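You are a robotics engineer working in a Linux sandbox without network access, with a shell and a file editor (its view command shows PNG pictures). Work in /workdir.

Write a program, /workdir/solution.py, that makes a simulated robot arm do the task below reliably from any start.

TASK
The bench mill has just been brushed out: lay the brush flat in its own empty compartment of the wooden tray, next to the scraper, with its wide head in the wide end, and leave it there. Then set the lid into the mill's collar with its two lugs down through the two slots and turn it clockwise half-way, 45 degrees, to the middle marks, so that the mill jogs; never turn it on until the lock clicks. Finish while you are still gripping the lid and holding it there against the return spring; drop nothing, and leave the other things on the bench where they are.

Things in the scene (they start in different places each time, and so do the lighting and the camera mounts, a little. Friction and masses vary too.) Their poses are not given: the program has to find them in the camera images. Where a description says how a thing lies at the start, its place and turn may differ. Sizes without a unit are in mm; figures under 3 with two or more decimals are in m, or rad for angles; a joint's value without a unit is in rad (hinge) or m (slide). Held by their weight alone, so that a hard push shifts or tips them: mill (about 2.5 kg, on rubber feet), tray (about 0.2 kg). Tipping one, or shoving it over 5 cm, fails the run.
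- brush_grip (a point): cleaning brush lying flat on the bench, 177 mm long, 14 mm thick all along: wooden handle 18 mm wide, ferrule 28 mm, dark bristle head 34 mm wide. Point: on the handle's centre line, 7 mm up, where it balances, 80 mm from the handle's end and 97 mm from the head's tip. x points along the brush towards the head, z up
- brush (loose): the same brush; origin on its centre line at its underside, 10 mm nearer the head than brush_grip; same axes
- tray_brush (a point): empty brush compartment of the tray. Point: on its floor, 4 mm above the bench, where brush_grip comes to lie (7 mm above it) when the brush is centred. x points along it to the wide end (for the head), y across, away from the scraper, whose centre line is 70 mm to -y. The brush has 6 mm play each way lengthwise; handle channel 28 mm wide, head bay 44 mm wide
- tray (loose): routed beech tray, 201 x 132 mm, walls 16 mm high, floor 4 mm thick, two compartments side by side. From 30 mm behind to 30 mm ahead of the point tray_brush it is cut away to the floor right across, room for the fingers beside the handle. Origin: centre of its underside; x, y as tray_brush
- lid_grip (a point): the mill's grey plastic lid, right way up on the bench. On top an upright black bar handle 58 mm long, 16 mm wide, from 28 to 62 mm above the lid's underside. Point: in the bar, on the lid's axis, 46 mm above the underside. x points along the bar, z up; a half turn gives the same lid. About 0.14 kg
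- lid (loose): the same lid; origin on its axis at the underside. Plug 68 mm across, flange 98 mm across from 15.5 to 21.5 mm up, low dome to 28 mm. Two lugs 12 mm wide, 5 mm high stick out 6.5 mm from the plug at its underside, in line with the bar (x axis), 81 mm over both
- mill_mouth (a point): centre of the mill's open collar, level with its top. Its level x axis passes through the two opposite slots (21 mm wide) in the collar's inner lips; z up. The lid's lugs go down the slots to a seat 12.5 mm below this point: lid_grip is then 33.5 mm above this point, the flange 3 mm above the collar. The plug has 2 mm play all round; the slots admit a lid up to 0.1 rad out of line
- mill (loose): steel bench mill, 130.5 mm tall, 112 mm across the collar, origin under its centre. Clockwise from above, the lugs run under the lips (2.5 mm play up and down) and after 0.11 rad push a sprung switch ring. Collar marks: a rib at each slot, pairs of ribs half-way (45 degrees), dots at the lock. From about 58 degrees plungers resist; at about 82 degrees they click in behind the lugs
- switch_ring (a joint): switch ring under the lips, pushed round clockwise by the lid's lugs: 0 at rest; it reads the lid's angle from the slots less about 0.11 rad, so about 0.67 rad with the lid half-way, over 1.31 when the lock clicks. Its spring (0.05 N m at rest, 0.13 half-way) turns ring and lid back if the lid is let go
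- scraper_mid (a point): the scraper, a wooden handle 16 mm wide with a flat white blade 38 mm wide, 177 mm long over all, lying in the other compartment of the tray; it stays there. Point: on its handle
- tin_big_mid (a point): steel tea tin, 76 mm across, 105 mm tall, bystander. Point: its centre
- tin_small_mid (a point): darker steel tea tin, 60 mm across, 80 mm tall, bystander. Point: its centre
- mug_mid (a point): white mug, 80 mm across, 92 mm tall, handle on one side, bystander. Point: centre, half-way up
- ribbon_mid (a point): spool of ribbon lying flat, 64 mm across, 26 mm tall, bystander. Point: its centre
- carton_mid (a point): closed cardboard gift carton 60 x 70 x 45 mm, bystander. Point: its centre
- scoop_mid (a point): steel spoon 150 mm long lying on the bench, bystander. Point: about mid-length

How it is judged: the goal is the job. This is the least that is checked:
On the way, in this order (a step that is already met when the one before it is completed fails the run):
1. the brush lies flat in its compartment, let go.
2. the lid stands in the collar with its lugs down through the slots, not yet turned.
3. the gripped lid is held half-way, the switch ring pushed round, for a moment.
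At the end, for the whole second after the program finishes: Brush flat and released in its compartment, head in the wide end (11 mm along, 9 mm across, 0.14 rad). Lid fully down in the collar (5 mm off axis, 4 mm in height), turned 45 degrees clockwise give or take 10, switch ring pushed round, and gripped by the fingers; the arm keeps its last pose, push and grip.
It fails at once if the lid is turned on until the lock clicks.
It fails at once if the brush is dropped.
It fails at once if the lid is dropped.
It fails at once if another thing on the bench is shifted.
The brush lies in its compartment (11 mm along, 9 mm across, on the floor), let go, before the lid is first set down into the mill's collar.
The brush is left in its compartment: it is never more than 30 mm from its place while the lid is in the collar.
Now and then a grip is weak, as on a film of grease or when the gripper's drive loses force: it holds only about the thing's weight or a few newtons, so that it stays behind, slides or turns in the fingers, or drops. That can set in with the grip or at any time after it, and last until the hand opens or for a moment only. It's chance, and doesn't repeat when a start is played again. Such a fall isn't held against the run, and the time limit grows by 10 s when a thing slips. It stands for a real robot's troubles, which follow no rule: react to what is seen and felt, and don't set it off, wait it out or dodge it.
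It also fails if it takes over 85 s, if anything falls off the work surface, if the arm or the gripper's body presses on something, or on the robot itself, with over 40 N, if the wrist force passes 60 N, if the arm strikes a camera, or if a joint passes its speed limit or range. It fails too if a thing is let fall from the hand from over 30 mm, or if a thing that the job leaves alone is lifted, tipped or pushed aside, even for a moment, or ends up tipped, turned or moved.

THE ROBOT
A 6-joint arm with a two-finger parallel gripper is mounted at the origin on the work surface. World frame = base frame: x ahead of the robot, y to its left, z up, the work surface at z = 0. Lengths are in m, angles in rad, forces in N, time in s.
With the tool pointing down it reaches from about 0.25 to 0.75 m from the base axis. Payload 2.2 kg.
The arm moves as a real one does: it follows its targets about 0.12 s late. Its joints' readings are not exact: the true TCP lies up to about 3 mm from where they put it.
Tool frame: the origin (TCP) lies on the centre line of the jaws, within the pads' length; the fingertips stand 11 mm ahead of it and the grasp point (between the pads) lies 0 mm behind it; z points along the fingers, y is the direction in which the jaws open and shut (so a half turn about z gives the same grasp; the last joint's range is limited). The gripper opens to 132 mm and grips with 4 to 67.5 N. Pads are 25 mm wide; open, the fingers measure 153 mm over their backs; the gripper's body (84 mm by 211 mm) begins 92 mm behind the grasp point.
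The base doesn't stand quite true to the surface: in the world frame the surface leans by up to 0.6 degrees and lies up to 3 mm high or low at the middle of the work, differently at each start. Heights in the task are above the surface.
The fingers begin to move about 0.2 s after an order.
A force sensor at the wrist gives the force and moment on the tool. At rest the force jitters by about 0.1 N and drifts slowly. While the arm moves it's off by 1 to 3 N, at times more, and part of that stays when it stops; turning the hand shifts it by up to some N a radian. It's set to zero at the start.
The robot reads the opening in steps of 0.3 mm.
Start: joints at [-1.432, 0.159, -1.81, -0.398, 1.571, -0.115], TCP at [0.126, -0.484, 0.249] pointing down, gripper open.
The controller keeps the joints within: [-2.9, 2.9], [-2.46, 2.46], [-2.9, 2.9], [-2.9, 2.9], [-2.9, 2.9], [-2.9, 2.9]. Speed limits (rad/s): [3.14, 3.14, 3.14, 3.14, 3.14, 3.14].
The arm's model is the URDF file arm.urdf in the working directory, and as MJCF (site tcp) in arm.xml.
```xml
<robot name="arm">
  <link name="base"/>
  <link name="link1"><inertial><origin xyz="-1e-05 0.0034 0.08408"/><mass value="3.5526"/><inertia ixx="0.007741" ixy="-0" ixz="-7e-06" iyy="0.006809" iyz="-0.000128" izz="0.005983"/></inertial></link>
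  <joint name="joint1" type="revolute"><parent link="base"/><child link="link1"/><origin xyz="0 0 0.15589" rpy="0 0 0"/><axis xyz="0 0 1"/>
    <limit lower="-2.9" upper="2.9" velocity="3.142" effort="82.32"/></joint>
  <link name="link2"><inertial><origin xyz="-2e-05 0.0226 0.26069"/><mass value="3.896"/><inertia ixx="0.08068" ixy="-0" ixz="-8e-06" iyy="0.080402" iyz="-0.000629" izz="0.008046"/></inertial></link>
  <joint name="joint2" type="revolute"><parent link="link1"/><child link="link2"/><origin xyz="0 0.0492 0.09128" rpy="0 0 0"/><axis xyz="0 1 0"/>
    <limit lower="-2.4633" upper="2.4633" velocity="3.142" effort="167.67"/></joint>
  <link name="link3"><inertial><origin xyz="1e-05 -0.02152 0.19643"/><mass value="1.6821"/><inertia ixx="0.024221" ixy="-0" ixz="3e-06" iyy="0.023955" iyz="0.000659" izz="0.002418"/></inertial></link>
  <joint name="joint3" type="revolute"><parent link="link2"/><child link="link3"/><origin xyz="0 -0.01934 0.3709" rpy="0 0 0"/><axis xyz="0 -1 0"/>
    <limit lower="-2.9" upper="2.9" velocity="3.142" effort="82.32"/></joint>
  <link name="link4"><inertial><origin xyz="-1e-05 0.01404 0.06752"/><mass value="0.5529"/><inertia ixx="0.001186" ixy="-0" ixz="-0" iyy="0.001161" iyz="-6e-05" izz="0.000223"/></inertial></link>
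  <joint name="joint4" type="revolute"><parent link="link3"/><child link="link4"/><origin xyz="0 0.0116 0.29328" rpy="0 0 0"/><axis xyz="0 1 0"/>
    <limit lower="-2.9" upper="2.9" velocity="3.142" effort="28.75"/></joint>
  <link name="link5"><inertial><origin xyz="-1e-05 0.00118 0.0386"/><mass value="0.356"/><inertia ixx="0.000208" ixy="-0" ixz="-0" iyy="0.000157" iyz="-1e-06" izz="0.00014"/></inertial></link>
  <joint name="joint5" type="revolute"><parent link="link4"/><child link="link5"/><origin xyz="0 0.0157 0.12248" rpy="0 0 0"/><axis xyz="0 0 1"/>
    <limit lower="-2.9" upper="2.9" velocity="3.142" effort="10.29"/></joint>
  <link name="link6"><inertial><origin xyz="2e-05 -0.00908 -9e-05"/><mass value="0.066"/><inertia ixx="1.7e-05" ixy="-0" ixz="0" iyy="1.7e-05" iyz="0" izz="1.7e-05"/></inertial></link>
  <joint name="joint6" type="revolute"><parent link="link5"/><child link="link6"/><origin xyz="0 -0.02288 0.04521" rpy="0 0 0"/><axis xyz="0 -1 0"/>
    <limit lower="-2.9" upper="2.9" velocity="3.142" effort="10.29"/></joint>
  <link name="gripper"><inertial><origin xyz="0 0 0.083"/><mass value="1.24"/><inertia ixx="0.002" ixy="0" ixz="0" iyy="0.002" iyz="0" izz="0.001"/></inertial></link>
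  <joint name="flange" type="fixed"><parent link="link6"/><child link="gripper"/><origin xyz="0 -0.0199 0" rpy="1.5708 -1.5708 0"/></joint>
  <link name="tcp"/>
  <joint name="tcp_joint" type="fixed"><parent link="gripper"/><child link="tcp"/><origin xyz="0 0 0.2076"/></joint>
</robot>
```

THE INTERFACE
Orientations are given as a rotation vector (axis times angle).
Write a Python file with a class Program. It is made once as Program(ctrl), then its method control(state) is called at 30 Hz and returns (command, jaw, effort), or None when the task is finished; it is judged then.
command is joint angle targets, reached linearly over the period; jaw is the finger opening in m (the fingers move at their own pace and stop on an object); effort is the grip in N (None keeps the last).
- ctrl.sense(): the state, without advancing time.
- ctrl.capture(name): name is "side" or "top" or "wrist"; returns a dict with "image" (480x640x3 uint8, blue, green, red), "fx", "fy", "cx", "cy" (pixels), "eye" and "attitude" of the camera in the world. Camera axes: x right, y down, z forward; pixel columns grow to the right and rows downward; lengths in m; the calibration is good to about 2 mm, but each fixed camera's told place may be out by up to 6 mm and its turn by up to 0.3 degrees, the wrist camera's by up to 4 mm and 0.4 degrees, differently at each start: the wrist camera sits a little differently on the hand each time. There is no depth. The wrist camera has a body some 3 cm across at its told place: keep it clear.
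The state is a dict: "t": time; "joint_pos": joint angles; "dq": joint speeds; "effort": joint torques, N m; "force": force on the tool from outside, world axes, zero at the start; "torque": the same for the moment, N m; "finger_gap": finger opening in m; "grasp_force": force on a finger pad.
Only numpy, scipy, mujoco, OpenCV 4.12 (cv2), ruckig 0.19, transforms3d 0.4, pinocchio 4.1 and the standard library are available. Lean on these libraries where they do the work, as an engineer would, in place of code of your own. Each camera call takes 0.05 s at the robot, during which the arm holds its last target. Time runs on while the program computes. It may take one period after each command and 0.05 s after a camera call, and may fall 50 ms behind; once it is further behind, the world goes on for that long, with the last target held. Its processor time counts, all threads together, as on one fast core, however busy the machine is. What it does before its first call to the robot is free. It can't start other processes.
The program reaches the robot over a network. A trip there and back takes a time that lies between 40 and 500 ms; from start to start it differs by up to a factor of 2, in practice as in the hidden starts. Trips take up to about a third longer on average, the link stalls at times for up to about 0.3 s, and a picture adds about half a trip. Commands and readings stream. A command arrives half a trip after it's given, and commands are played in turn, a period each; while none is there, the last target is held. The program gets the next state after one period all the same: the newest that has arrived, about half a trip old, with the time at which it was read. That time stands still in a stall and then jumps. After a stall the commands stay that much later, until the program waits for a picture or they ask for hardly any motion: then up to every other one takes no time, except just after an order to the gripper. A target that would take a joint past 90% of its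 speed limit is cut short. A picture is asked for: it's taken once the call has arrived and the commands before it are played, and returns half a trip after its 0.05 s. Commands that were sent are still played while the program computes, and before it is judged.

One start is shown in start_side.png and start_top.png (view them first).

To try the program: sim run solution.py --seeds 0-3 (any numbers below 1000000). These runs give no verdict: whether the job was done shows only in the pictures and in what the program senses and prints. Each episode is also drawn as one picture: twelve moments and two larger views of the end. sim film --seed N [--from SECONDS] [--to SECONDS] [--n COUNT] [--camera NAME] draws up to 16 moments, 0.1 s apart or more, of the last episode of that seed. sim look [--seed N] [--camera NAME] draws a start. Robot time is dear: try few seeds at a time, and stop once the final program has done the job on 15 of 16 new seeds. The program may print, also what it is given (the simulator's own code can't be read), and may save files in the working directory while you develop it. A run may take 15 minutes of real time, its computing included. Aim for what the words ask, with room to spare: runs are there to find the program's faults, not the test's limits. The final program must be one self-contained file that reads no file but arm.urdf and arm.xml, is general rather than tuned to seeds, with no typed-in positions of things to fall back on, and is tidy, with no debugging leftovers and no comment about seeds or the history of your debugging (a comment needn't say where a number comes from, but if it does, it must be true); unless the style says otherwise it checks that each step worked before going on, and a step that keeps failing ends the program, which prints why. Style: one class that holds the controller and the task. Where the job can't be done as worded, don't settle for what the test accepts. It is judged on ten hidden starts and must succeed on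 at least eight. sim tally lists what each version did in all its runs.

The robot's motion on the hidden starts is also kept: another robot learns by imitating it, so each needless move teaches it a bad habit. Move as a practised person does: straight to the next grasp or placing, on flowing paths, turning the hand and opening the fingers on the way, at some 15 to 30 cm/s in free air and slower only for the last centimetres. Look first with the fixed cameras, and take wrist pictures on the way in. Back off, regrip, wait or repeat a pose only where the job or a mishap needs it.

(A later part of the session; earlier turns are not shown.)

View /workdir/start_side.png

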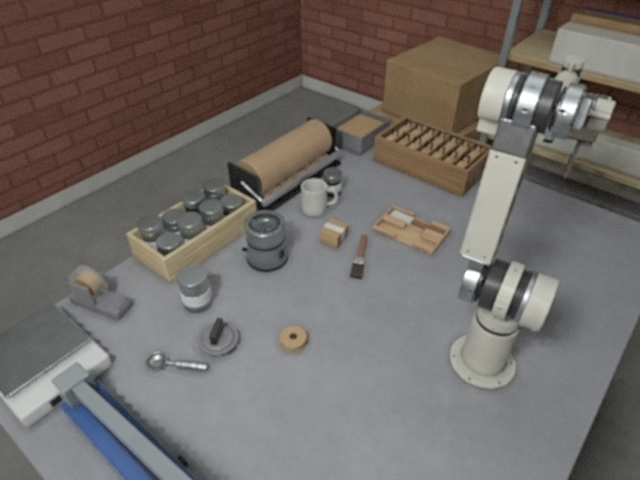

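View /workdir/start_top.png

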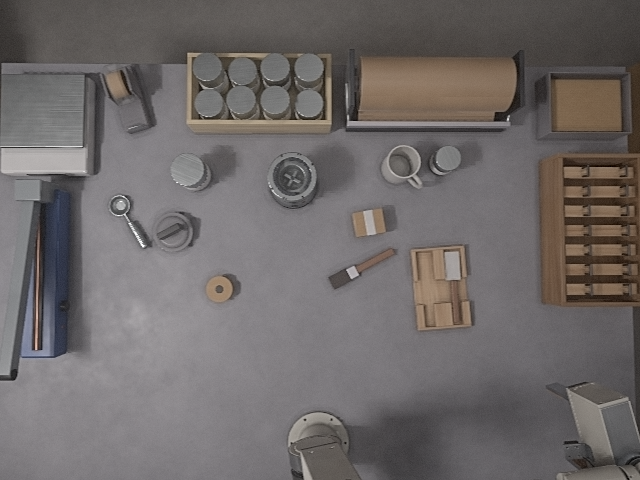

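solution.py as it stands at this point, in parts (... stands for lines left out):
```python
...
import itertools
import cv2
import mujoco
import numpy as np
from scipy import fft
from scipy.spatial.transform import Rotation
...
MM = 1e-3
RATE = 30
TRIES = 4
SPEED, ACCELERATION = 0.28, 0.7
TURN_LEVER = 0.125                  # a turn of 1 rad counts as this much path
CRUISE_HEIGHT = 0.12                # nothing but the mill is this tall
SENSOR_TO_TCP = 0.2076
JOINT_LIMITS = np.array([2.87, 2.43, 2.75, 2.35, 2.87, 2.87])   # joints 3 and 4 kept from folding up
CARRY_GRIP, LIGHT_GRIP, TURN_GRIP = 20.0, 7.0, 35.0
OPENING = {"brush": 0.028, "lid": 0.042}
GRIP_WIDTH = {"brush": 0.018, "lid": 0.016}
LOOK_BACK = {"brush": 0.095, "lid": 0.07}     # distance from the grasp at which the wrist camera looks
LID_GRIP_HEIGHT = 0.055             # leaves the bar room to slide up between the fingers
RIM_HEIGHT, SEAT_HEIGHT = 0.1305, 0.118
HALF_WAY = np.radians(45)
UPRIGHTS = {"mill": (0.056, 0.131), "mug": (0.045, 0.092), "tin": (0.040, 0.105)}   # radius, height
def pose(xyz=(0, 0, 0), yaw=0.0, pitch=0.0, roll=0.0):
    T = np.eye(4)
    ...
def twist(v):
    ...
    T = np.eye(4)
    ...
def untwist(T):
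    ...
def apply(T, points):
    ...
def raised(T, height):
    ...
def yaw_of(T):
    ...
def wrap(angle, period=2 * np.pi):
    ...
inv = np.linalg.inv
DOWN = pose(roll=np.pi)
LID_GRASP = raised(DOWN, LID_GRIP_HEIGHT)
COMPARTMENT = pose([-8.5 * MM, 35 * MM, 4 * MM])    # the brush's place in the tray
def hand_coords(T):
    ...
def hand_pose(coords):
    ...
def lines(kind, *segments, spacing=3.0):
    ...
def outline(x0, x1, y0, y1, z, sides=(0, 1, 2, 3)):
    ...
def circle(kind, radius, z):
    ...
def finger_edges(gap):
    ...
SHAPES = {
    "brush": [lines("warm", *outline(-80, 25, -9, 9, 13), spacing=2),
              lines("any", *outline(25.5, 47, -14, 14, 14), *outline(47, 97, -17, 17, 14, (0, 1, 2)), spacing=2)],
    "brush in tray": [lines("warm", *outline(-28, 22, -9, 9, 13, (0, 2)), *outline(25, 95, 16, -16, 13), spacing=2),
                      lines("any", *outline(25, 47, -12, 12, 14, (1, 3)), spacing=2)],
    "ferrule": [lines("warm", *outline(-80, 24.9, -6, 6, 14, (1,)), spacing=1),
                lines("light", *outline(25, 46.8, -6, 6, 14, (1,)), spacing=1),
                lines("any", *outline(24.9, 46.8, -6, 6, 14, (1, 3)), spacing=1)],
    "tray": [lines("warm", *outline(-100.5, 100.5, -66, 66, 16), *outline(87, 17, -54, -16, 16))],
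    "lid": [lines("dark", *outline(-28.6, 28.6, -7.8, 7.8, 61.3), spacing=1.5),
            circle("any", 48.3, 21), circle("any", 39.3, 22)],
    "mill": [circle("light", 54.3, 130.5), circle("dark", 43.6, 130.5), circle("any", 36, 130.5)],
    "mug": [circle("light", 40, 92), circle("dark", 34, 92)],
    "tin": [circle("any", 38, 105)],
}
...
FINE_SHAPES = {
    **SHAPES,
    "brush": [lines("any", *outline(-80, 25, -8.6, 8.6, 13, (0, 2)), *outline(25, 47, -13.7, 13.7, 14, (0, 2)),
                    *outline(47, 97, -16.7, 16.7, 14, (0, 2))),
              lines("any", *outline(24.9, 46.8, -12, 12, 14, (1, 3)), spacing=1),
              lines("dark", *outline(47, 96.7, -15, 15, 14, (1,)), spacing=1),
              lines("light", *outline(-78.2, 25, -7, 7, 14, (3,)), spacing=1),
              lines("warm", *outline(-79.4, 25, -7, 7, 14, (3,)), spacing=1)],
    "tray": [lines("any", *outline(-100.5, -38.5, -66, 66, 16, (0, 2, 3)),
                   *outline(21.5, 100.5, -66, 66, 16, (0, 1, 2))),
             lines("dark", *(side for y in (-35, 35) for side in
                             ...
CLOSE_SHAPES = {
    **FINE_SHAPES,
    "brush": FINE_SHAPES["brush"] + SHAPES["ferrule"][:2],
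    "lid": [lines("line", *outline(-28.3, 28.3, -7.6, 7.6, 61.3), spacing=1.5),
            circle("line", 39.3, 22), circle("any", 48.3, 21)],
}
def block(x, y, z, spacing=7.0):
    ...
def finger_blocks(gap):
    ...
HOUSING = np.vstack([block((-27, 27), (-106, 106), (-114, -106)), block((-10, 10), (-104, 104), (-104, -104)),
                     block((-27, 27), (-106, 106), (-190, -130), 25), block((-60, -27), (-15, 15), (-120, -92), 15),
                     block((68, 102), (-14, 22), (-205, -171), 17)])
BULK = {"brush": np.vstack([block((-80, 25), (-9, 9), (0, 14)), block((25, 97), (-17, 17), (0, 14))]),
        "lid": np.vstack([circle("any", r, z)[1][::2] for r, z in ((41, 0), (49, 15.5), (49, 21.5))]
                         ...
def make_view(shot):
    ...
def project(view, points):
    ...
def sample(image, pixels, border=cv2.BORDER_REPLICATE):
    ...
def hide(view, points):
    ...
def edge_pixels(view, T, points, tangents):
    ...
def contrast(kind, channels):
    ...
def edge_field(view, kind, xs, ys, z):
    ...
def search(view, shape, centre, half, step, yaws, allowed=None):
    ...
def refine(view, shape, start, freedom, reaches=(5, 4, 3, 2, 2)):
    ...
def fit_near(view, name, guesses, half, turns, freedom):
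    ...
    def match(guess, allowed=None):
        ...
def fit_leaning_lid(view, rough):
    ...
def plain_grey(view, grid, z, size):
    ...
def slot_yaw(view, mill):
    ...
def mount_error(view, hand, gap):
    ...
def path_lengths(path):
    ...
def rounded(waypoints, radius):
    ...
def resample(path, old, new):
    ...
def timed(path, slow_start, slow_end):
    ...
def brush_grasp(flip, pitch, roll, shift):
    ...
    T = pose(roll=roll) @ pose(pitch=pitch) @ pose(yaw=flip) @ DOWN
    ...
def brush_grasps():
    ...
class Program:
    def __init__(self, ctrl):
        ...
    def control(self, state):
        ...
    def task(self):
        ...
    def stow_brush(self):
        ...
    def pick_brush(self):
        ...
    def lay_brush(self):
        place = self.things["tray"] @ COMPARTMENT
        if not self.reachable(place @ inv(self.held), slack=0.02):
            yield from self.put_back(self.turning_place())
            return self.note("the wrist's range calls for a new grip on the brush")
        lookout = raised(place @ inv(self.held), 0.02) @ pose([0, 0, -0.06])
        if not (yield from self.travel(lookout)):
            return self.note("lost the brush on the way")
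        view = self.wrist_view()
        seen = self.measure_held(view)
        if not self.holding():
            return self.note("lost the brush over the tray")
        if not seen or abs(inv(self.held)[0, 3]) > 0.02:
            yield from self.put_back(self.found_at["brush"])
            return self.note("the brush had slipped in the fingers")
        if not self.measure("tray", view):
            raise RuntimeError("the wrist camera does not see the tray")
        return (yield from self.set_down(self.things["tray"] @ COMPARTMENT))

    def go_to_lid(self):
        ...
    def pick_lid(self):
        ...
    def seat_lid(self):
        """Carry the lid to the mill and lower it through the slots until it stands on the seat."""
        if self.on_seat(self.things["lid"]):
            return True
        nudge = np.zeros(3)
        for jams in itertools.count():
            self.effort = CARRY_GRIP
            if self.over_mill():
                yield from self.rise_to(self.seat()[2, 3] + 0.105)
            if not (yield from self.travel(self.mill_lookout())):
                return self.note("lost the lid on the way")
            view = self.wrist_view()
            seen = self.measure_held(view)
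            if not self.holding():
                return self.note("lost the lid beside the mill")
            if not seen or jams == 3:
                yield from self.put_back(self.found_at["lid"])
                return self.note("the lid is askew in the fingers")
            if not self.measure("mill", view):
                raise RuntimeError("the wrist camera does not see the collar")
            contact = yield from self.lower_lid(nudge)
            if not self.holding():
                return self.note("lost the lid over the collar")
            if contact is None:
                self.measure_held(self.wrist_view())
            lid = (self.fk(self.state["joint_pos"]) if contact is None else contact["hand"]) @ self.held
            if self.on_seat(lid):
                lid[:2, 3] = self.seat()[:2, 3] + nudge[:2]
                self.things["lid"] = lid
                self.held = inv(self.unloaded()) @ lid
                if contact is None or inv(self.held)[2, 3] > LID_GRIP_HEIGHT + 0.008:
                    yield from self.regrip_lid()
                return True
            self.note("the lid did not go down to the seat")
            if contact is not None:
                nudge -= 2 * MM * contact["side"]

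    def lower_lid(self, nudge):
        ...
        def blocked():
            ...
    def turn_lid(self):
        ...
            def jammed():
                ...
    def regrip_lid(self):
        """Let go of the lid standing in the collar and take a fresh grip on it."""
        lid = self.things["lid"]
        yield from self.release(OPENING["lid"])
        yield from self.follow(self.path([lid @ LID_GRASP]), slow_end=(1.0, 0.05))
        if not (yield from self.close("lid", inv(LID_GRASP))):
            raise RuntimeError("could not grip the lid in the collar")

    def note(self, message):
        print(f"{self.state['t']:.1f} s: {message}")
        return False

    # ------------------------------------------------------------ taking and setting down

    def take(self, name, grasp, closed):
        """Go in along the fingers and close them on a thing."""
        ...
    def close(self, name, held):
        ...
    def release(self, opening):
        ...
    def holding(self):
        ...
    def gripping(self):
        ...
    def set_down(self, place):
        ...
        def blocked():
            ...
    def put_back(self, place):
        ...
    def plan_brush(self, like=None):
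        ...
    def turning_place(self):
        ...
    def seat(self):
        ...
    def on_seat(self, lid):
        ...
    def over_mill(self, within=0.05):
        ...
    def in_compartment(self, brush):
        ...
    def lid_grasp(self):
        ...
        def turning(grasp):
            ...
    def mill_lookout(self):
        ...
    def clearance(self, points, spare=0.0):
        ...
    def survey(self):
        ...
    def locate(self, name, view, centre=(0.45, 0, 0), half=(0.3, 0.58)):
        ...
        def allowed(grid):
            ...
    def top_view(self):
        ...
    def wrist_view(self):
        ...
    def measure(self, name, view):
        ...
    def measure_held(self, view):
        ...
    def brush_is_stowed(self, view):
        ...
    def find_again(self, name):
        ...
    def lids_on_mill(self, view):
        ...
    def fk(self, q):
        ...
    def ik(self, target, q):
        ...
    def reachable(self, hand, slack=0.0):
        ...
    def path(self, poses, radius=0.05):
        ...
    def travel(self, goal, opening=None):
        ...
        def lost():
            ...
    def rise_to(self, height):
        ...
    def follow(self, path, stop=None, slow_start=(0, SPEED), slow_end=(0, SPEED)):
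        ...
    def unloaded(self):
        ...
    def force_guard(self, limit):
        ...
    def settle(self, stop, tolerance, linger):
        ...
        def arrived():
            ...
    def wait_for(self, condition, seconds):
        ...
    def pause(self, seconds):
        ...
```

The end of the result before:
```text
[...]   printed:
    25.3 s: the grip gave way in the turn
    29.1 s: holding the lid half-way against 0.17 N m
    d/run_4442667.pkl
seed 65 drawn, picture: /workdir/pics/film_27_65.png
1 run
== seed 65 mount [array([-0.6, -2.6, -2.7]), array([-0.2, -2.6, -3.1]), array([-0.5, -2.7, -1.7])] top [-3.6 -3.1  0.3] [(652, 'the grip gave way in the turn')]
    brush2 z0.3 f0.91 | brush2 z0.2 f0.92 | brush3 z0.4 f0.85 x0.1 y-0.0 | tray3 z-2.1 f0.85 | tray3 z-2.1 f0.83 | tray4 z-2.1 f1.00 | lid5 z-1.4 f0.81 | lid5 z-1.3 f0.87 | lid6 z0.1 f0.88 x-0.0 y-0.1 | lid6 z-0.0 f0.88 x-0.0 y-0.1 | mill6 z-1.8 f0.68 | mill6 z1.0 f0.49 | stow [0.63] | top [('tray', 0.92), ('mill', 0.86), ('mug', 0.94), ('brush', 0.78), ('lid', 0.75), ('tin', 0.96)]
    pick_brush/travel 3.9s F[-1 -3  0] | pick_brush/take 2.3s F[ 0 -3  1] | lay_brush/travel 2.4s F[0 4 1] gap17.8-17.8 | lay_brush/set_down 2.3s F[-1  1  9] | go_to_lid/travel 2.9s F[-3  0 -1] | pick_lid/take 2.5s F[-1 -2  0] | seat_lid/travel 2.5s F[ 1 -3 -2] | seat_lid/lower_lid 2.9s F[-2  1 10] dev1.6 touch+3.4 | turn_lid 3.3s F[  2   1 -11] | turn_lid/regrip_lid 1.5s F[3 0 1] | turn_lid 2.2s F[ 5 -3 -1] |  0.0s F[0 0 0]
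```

```bash
cd /workdir && python3 - <<'P'
s=open('solution.py').read()
def rep(a,b):
    global s
    assert s.count(a)==1,a
    s=s.replace(a,b)
rep('raise RuntimeError("the wrist camera does not see the tray")','self.note("the wrist camera does not see the tray: going by the top picture")')
rep('raise RuntimeError("the wrist camera does not see the collar")','self.note("the wrist camera does not see the collar: going by its last known place")')
rep('''    def note(self, message):
''','''    def note(self, message):
        """Print what happened. Returns False, so that a step can fail with its reason."""
''')
open('solution.py','w').write(s)
P
sed -n '/^class Program/,/ seeing$/p' solution.py; sed -n '/    def measure(self/,/ moving$/p' solution.py
```

```text
class Program:
    def __init__(self, ctrl):
        self.ctrl = ctrl
        self.model = mujoco.MjModel.from_xml_path("arm.xml")
        self.data = mujoco.MjData(self.model)
        self.brush_grasps = brush_grasps()
        self.housings = np.array([apply(grasp, HOUSING[::7]) for grasp, _, _ in self.brush_grasps])
        self.state = ctrl.sense()
        self.q = np.array(self.state["joint_pos"])
        self.home = self.fk(self.q)
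        self.coords = hand_coords(self.home)        # the commanded hand
        self.jaw, self.effort = self.state["finger_gap"], CARRY_GRIP
        self.things = {}                            # world poses by name
        self.found_at = {}                          # where the brush and the lid lay at first
        self.load, self.held = None, None           # what is in the hand, and its pose in the tool frame
        self.mount, self.mount_errors = None, []
        self.top_error = np.zeros(3)
        self.steps = self.task()

    def control(self, state):
        self.state = state
        try:
            next(self.steps)
        except StopIteration:
            return None
        except RuntimeError as reason:
            print("Giving up:", reason)
            return None
        return self.q, self.jaw, self.effort

    # ------------------------------------------------------------ the task

    def task(self):
        self.survey()
        for _ in range(TRIES):
            yield from self.stow_brush()
            yield from self.go_to_lid()
            if self.brush_is_stowed(self.top_view()):
                break
            self.note("the brush is not in its place")
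            yield from self.find_again("brush")
        else:
            raise RuntimeError("the brush does not stay in its compartment")
        for _ in range(TRIES):
            if (yield from self.pick_lid()) and (yield from self.seat_lid()) and (yield from self.turn_lid()):
                return
            yield from self.find_again("lid")
            yield from self.go_to_lid()
        raise RuntimeError("could not seat the lid and turn it")

    def stow_brush(self):
        for _ in range(TRIES):
            if self.in_compartment(self.things["brush"]):
                return
            if (yield from self.pick_brush()) and (yield from self.lay_brush()):
                return
            yield from self.find_again("brush")
        raise RuntimeError("could not get the brush into the tray")

    def pick_brush(self):
        grasp, _ = self.plan_brush()
        self.jaw = OPENING["brush"]
        yield from self.travel(self.things["brush"] @ grasp @ pose([0, 0, -LOOK_BACK["brush"]]))
        if not self.measure("brush", self.wrist_view()):
            return self.note("the wrist camera does not see the brush")
        grasp, closed = self.plan_brush(like=grasp)
        return (yield from self.take("brush", grasp, closed))

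    def lay_brush(self):
        place = self.things["tray"] @ COMPARTMENT
        if not self.reachable(place @ inv(self.held), slack=0.02):
            yield from self.put_back(self.turning_place())
            return self.note("the wrist's range calls for a new grip on the brush")
        lookout = raised(place @ inv(self.held), 0.02) @ pose([0, 0, -0.06])
        if not (yield from self.travel(lookout)):
            return self.note("lost the brush on the way")
        view = self.wrist_view()
        seen = self.measure_held(view)
        if not self.holding():
            return self.note("lost the brush over the tray")
        if not seen or abs(inv(self.held)[0, 3]) > 0.02:
            yield from self.put_back(self.found_at["brush"])
            return self.note("the brush had slipped in the fingers")
        if not self.measure("tray", view):
            self.note("the wrist camera does not see the tray: going by the top picture")
        return (yield from self.set_down(self.things["tray"] @ COMPARTMENT))

    def go_to_lid(self):
        lid = self.things["lid"]
        yield from self.travel(raised(lid @ self.lid_grasp(), LOOK_BACK["lid"]), opening=OPENING["lid"])

    def pick_lid(self):
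        if not self.measure("lid", self.wrist_view()):
            return self.note("the wrist camera does not see the lid")
        return (yield from self.take("lid", self.lid_grasp(), LID_GRASP))

    def seat_lid(self):
        """Carry the lid to the mill and lower it through the slots until it stands on the seat."""
        if self.on_seat(self.things["lid"]):
            return True
        nudge = np.zeros(3)
        for jams in itertools.count():
            self.effort = CARRY_GRIP
            if self.over_mill():
                yield from self.rise_to(self.seat()[2, 3] + 0.105)
            if not (yield from self.travel(self.mill_lookout())):
                return self.note("lost the lid on the way")
            view = self.wrist_view()
            seen = self.measure_held(view)
            if not self.holding():
                return self.note("lost the lid beside the mill")
            if not seen or jams == 3:
                yield from self.put_back(self.found_at["lid"])
                return self.note("the lid is askew in the fingers")
            if not self.measure("mill", view):
                self.note("the wrist camera does not see the collar: going by its last known place")
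            contact = yield from self.lower_lid(nudge)
            if not self.holding():
                return self.note("lost the lid over the collar")
            if contact is None:
                self.measure_held(self.wrist_view())
            lid = (self.fk(self.state["joint_pos"]) if contact is None else contact["hand"]) @ self.held
            if self.on_seat(lid):
                lid[:2, 3] = self.seat()[:2, 3] + nudge[:2]
                self.things["lid"] = lid
                self.held = inv(self.unloaded()) @ lid
                if contact is None or inv(self.held)[2, 3] > LID_GRIP_HEIGHT + 0.008:
                    yield from self.regrip_lid()
                return True
            self.note("the lid did not go down to the seat")
            if contact is not None:
                nudge -= 2 * MM * contact["side"]

    def lower_lid(self, nudge):
        """Lower the lightly gripped lid a little past the seat. Returns the first contact, if one is felt."""
        seat = pose(nudge) @ self.seat() @ inv(self.held)
        rim = seat[2, 3] + RIM_HEIGHT - SEAT_HEIGHT
        free, contact = self.state, None

        def blocked():
            nonlocal free, contact
            hand = self.fk(self.state["joint_pos"])
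            push, moment = (self.state[k] - free[k] for k in ("force", "torque"))
            if hand[2, 3] > rim + 3 * MM:
                free = self.state
            elif contact is None and push[2] > 3:
                side = np.cross([0, 0, 1], moment - np.cross([0, 0, -SENSOR_TO_TCP - LID_GRIP_HEIGHT], push))
                contact = dict(hand=hand, side=side / (np.linalg.norm(side) + 1e-9))
            return contact is not None or not self.holding()

        self.effort = LIGHT_GRIP
        above = raised(seat, max(self.coords[2], rim + 0.02) - seat[2, 3])
        path = self.path([above, raised(seat, -3 * MM)], radius=0.03)
        if (yield from self.follow(path, blocked, slow_end=(0.024, 0.022))):
            yield from self.settle(blocked, 3 * MM, 0.15)
        if contact is not None and self.on_seat(contact["hand"] @ self.held):
            yield from self.pause(0.2)
        return contact

    def turn_lid(self):
        """Turn the seated lid half-way and hold it there."""
        for _ in range(TRIES):
            self.effort = TURN_GRIP
            start = self.unloaded()
            lid = start @ self.held
            angle = wrap(yaw_of(self.seat()) - yaw_of(lid)) - HALF_WAY
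            arc = [raised(lid, 0.5 * MM) @ pose(yaw=angle * u) @ inv(self.held) for u in np.linspace(0, 1, 13)]
            strained, torques = self.force_guard(35), []

            def jammed():
                torques.append(self.state["torque"][2])
                return strained()

            turned = yield from self.follow(self.path(arc), jammed, slow_end=(1.0, 0.1))
            yield from self.settle(jammed, 6 * MM, 0.5)
            spring, firm = np.median(torques[-9:]) - np.median(torques[:9]), self.gripping()
            if turned and firm and spring > 0.06:
                self.note(f"holding the lid half-way against {spring:.2f} N m")
                return True
            yield from self.follow(self.path([start]), slow_end=(1.0, 0.12))
            if firm:
                yield from self.release(OPENING["lid"])
                return self.note("the lugs did not push the switch ring round")
            self.note("the grip gave way in the turn")
            yield from self.regrip_lid()
        raise RuntimeError("could not hold the lid half-way")

    def regrip_lid(self):
        """Let go of the lid standing in the collar and take a fresh grip on it."""
        lid = self.things["lid"]
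        yield from self.release(OPENING["lid"])
        yield from self.follow(self.path([lid @ LID_GRASP]), slow_end=(1.0, 0.05))
        if not (yield from self.close("lid", inv(LID_GRASP))):
            raise RuntimeError("could not grip the lid in the collar")

    def note(self, message):
        """Print what happened. Returns False, so that a step can fail with its reason."""
        print(f"{self.state['t']:.1f} s: {message}")
        return False

    # ------------------------------------------------------------ taking and setting down

    def take(self, name, grasp, closed):
        """Go in along the fingers and close them on a thing."""
        self.found_at.setdefault(name, self.things[name])
        target = self.things[name] @ grasp
        bumped = self.force_guard(10)
        path = self.path([target @ pose([0, 0, 0.025 - LOOK_BACK[name]]), target])
        if not (yield from self.follow(path, bumped, slow_end=(0.02, 0.05))):
            return self.note(f"bumped into something on the way to the {name}")
        self.effort = CARRY_GRIP
        return (yield from self.close(name, inv(closed))) or self.note(f"no firm grip on the {name}")

    def close(self, name, held):
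        self.load, self.held = name, held
        for _ in range(2):
            self.jaw = 0.0
            yield from self.wait_for(lambda: self.gripping() or not self.holding(), 1.5)
            if self.gripping():
                return True
            yield from self.release(OPENING[name])
            self.load = name
        self.load = None
        return False

    def release(self, opening):
        self.jaw, self.load = opening, None
        if not (yield from self.wait_for(lambda: self.state["finger_gap"] > opening - 4 * MM, 2.0)):
            raise RuntimeError("the fingers do not open")

    def holding(self):
        return self.state["finger_gap"] > 0.01

    def gripping(self):
        """The pads lie flat on the thing and press on it."""
        error = self.state["finger_gap"] - GRIP_WIDTH[self.load]
        flat = -2 * MM < error < (3.5 if self.load == "brush" else 1.5) * MM
        return flat and self.state["grasp_force"] > 0.5 * self.effort

    def set_down(self, place):
        """Lower the lightly gripped thing onto its place and let go."""
        name, target = self.load, place @ inv(self.held)
        tips = apply(target, np.vstack(finger_blocks(GRIP_WIDTH[name])))[:, 2].min()
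        target = raised(target, max(MM, place[2, 3] + 3 * MM - tips))
        self.effort = LIGHT_GRIP
        bumped = self.force_guard(8)

        def blocked():
            return bumped() and self.fk(self.state["joint_pos"])[2, 3] > target[2, 3] + 8 * MM or not self.holding()

        path = self.path([raised(target, 0.05), target])
        down = yield from self.follow(path, blocked, slow_end=(0.018, 0.04))
        if down:
            yield from self.pause(0.1)
        yield from self.release(OPENING[name])
        self.things[name] = place
        return down or self.note(f"the {name} did not get all the way down")

    def put_back(self, place):
        """Set the thing in the hand down on the bench, to take it anew."""
        if (yield from self.travel(raised(place @ inv(self.held), 0.07))):
            yield from self.set_down(place)

    # ------------------------------------------------------------ planning

    def plan_brush(self, like=None):
        """The best grasp that keeps the hand clear of the tall things, at the brush and at the tray."""
        brush, place = self.things["brush"], self.things["tray"] @ COMPARTMENT
        hand = np.vstack([HOUSING, *finger_blocks(OPENING["brush"])])
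        ways = list(itertools.compress(self.brush_grasps, self.clearance(apply(brush, self.housings)) > 3 * MM))
        if like is None:
            turns = [abs(hand_coords(brush @ pose(yaw=flip) @ DOWN)[3] - self.coords[3]) for flip in (0, np.pi)]
            ways.sort(key=lambda way: way[2] + 0.2 * turns[int(way[0][0, 0] < 0)])
        else:
            ways = [way for way in ways if way[0][0, 0] * like[0, 0] > 0]
        fallback = None
        for margin, (grasp, closed, _) in itertools.product((3 * MM, 1.5 * MM), ways):
            if self.clearance(apply(brush @ grasp, hand), margin) < margin or not self.reachable(brush @ grasp):
                continue
            if self.clearance(apply(place @ closed, hand)) > 3 * MM and self.reachable(place @ closed):
                return grasp, closed
            fallback = fallback or (grasp, closed)
        if fallback is None:
            raise RuntimeError("no grasp on the brush leaves room for the hand")
        return fallback

    def turning_place(self):
        """A bare spot of bench where the brush can be laid pointing sideways."""
        xs, ys = np.arange(0.1, 0.8, 0.005), np.arange(-0.6, 0.6, 0.005)
        grid = np.dstack(np.meshgrid(xs, ys))
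        taken = ~plain_grey(self.first_view, grid, 0.0, 0.03) | (np.linalg.norm(grid, axis=2) < 0.15)
        for thing in self.things.values():
            taken |= np.linalg.norm(grid - thing[:2, 3], axis=2) < 0.07
        room = cv2.distanceTransform(np.uint8(~taken), cv2.DIST_L2, 5) * 0.005
        radius = np.linalg.norm(grid, axis=2)
        room[(radius < 0.32) | (radius > 0.6) | (grid[..., 0] < 0.25)] = 0
        x, y = grid[np.unravel_index(room.argmax(), room.shape)]
        if room.max() < 0.105:
            raise RuntimeError("no room on the bench to take the brush anew")
        return pose([x, y, self.things["brush"][2, 3] + 2 * MM], np.arctan2(y, x) + np.pi / 2)

    def seat(self):
        """The lid's pose on the seat, with its x axis the way round that points away from the base."""
        mill = self.things["mill"]
        outward = np.arctan2(mill[1, 3], mill[0, 3])
        return pose(mill[:3, 3] + [0, 0, SEAT_HEIGHT], outward + wrap(yaw_of(mill) - outward, np.pi))

    def on_seat(self, lid):
        offset = lid[:3, 3] - self.seat()[:3, 3]
        return np.linalg.norm(offset[:2]) < 6 * MM and abs(offset[2]) < 7.5 * MM and lid[2, 2] > np.cos(0.07)

    def over_mill(self, within=0.05):
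        return np.linalg.norm(self.coords[:2] - self.things["mill"][:2, 3]) < within

    def in_compartment(self, brush):
        offset = inv(self.things["tray"] @ COMPARTMENT) @ brush
        return (abs(offset[:3, 3]) < [8 * MM, 6 * MM, 6 * MM]).all() and abs(yaw_of(offset)) < 0.09

    def lid_grasp(self):
        """The way round to take the lid that needs the least turning from here to the seat."""
        def turning(grasp):
            hand = self.things["lid"] @ grasp
            yaw = hand_coords(hand)[3]
            to_come = abs(yaw - yaw_of(self.seat())) * (9 if self.on_seat(self.things["lid"]) else 1.1)
            return abs(yaw - self.coords[3]) + to_come + 9 * (not self.reachable(hand))

        return min((pose(yaw=flip) @ LID_GRASP for flip in (0, np.pi)), key=turning)

    def mill_lookout(self):
        """The hand short of the mill, where the wrist camera sees the collar past the lid."""
        height = RIM_HEIGHT - SEAT_HEIGHT + 0.028
        options = [self.seat() @ pose([-0.06, side * 0.065, height]) @ inv(self.held) for side in (-1, 1)]
        return min(options, key=lambda T: np.linalg.norm(T[:2, 3] - self.coords[:2]))

    def clearance(self, points, spare=0.0):
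        """The least distance from each set of points to the tall things, taken to be wider by spare."""
        least = np.inf
        for name, (radius, height) in UPRIGHTS.items():
            x, y, z = self.things[name][:3, 3]
            sideways = np.hypot(points[..., 0] - x, points[..., 1] - y) - radius - spare
            least = np.minimum(least, np.maximum(sideways, points[..., 2] - z - height).min(-1))
        return least

    # ------------------------------------------------------------ seeing
    def measure(self, name, view):
        """Improve a thing's pose from a wrist picture. Returns whether it was seen."""
        rough = pose(self.things[name][:3, 3], yaw_of(self.things[name]))
        turns = {"mill": [0], "lid": np.arange(-40, 41, 5), "brush": np.arange(-9, 9.1, 1.5), "tray": [-2, 0, 2]}[name]
        found, fit = fit_near(view, name, [rough], (0.022, 0.022), turns, [3 * MM, 3 * MM, 4 * MM, 0, 0, 0.05])
        if name == "lid" and fit < 0.62:
            found, fit = max((found, fit), *fit_leaning_lid(view, rough), key=lambda result: result[1])
        if name == "mill":
            yaw, match = slot_yaw(view, found)
            found, fit = pose(found[:3, 3], yaw), fit * (match > 0.3)
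        if fit < 0.5:
            return False
        if not self.top_error.any():
            self.top_error = found[:3, 3] - rough[:3, 3]
            self.things = {other: pose(self.top_error) @ T for other, T in self.things.items()}
        self.things[name] = found
        return True

    def measure_held(self, view):
        """See how the load lies in the fingers, then mask it. Returns whether it was seen.
        Of the brush only a slide along it matters: the tray's floor will push it level and back up."""
        local = dict(view, camera=inv(view["hand"] @ self.held) @ view["camera"])
        if self.load == "brush":
            slide, _ = search(local, SHAPES["ferrule"], np.zeros(3), (0.025, 0), MM, [0])
            found, fit = refine(local, FINE_SHAPES["brush"], slide, [0.1 * MM, 0.7 * MM, 0.3 * MM, 0.1, 0.05, 0.01],
                                (10, 8, 6, 4, 3, 3))
            seen = fit > 0.42
        else:
            found, fit = fit_near(local, "lid", [pose([0, 0, z * MM]) for z in range(-15, 16, 5)],
                                  (0.025, MM), [0], [3 * MM, 0.5 * MM, 3 * MM, 0, 0.02, 0])
            slide, seen = found, fit > 0.54
        hide(view, apply(view["hand"] @ self.held @ found, BULK[self.load]))
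        if seen:
            self.held = self.held @ slide
        return seen

    def brush_is_stowed(self, view):
        """Check in a picture that the brush lies in its compartment."""
        tray = self.things["tray"]
        tray, _ = search(view, FINE_SHAPES["tray"], tray[:3, 3], (0.015, 0.015), 0.002, [yaw_of(tray)])
        tray, _ = refine(view, FINE_SHAPES["tray"], tray, [3 * MM, 3 * MM, 0, 0, 0, 0.03], (2, 2, 1.5))
        place = tray @ COMPARTMENT
        brush, score = search(view, SHAPES["brush in tray"], place[:3, 3], (0.015, 0.015), 1.5 * MM, [yaw_of(place)])
        return score > 0.45 and self.in_compartment(self.things["tray"] @ inv(tray) @ brush)

    def find_again(self, name):
        """After a mishap: look from the wrist, then from the top, then from the top with the arm aside."""
        self.jaw, self.load = OPENING[name], None
        floor = self.things["tray"][2, 3]
        yield from self.rise_to(0.24 if name == "lid" and self.over_mill(0.12) else 0.13)
        yield from self.pause(0.3)
        for camera in ("wrist", "top", "aside"):
            if camera == "aside":
                yield from self.travel(self.home)
            view = self.wrist_view() if camera == "wrist" else self.top_view()
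            if name == "brush" and self.brush_is_stowed(view):
                self.things[name] = self.things["tray"] @ COMPARTMENT
                return
            results = [self.locate(name, view, (*self.coords[:2], floor), (0.25, 0.25)) if camera == "wrist"
                       else self.locate(name, view, (0.45, 0, floor))]
            if name == "lid":
                results += self.lids_on_mill(view)
            found, score = max(results, key=lambda result: result[1])
            if score > (0.45 if camera == "aside" else 0.58):
                self.things[name] = found
                return
        raise RuntimeError(f"cannot find the {name} lying so that it can be picked up")

    def lids_on_mill(self, view):
        """Poses and scores for a lid on the seat or on the lips, where it fits better than the bare collar."""
        mill = self.things["mill"][:3, 3]
        _, bare = search(view, SHAPES["mill"], mill, (0.012, 0.012), 0.002, [0])
        results = [search(view, SHAPES["lid"], mill + [0, 0, z], (0.04, 0.04), 0.002, np.radians(np.arange(0, 180, 10)))
                   for z in (SEAT_HEIGHT, RIM_HEIGHT)]
        return [result for result in results if result[1] > bare]

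    # ------------------------------------------------------------ moving
```

```bash
cd /workdir && python3 - <<'P'
s=open('solution.py').read()
a="                if contact is None or inv(self.held)[2, 3] > LID_GRIP_HEIGHT + 0.008:\n"
assert a in s
s=s.replace(a,"                if contact is None or not self.gripping() or inv(self.held)[2, 3] > LID_GRIP_HEIGHT + 0.008:\n")
open('solution.py','w').write(s)
P
cat > ends.py <<'P'
import sys,glob,cv2,numpy as np,os
O=[]
for s in sys.argv[1:]:
    f=max(glob.glob(f'pics/film_*_{s}.png'),key=os.path.getmtime);I=cv2.imread(f)[675:];cv2.putText(I,s,(10,60),0,1.2,(0,255,255),2);O.append(I)
O+=[0*O[0]]*(len(O)%2)
cv2.imwrite('m.png',np.vstack([np.hstack(O[i:i+2]) for i in range(0,len(O),2)]))
P
sim run solution.py --seeds 100-103; python3 ends.py 100 101 102 103
```

View /workdir/m.png

```text
seed 100: ran (26.46 s, 0.47 s of it while the program computed)
  peaks (forces smoothed over 0.04 s; joint_speed as a share of its limit): {'wrist_N': 12.93, 'joint_speed': 0.43}
  printed:
    24.9 s: holding the lid half-way against 0.21 N m
seed 101: ran (28.55 s, 0.38 s of it while the program computed)
  peaks (forces smoothed over 0.04 s; joint_speed as a share of its limit): {'wrist_N': 9.45, 'joint_speed': 0.6}
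  printed:
    26.9 s: holding the lid half-way against 0.24 N m
seed 102: ran (28.65 s, 0.45 s of it while the program computed)
  peaks (forces smoothed over 0.04 s; joint_speed as a share of its limit): {'wrist_N': 7.29, 'joint_speed': 0.69}
  printed:
    26.9 s: holding the lid half-way against 0.21 N m
seed 103: ran (24.97 s, 0.37 s of it while the program computed)
  peaks (forces smoothed over 0.04 s; joint_speed as a share of its limit): {'wrist_N': 14.13, 'joint_speed': 0.48}
  printed:
    23.5 s: holding the lid half-way against 0.26 N m
seed 100 drawn, picture: /workdir/pics/film_31_100.png
seed 101 drawn, picture: /workdir/pics/film_31_101.png
seed 102 drawn, picture: /workdir/pics/film_31_102.png
seed 103 drawn, picture: /workdir/pics/film_31_103.png
4 run
```

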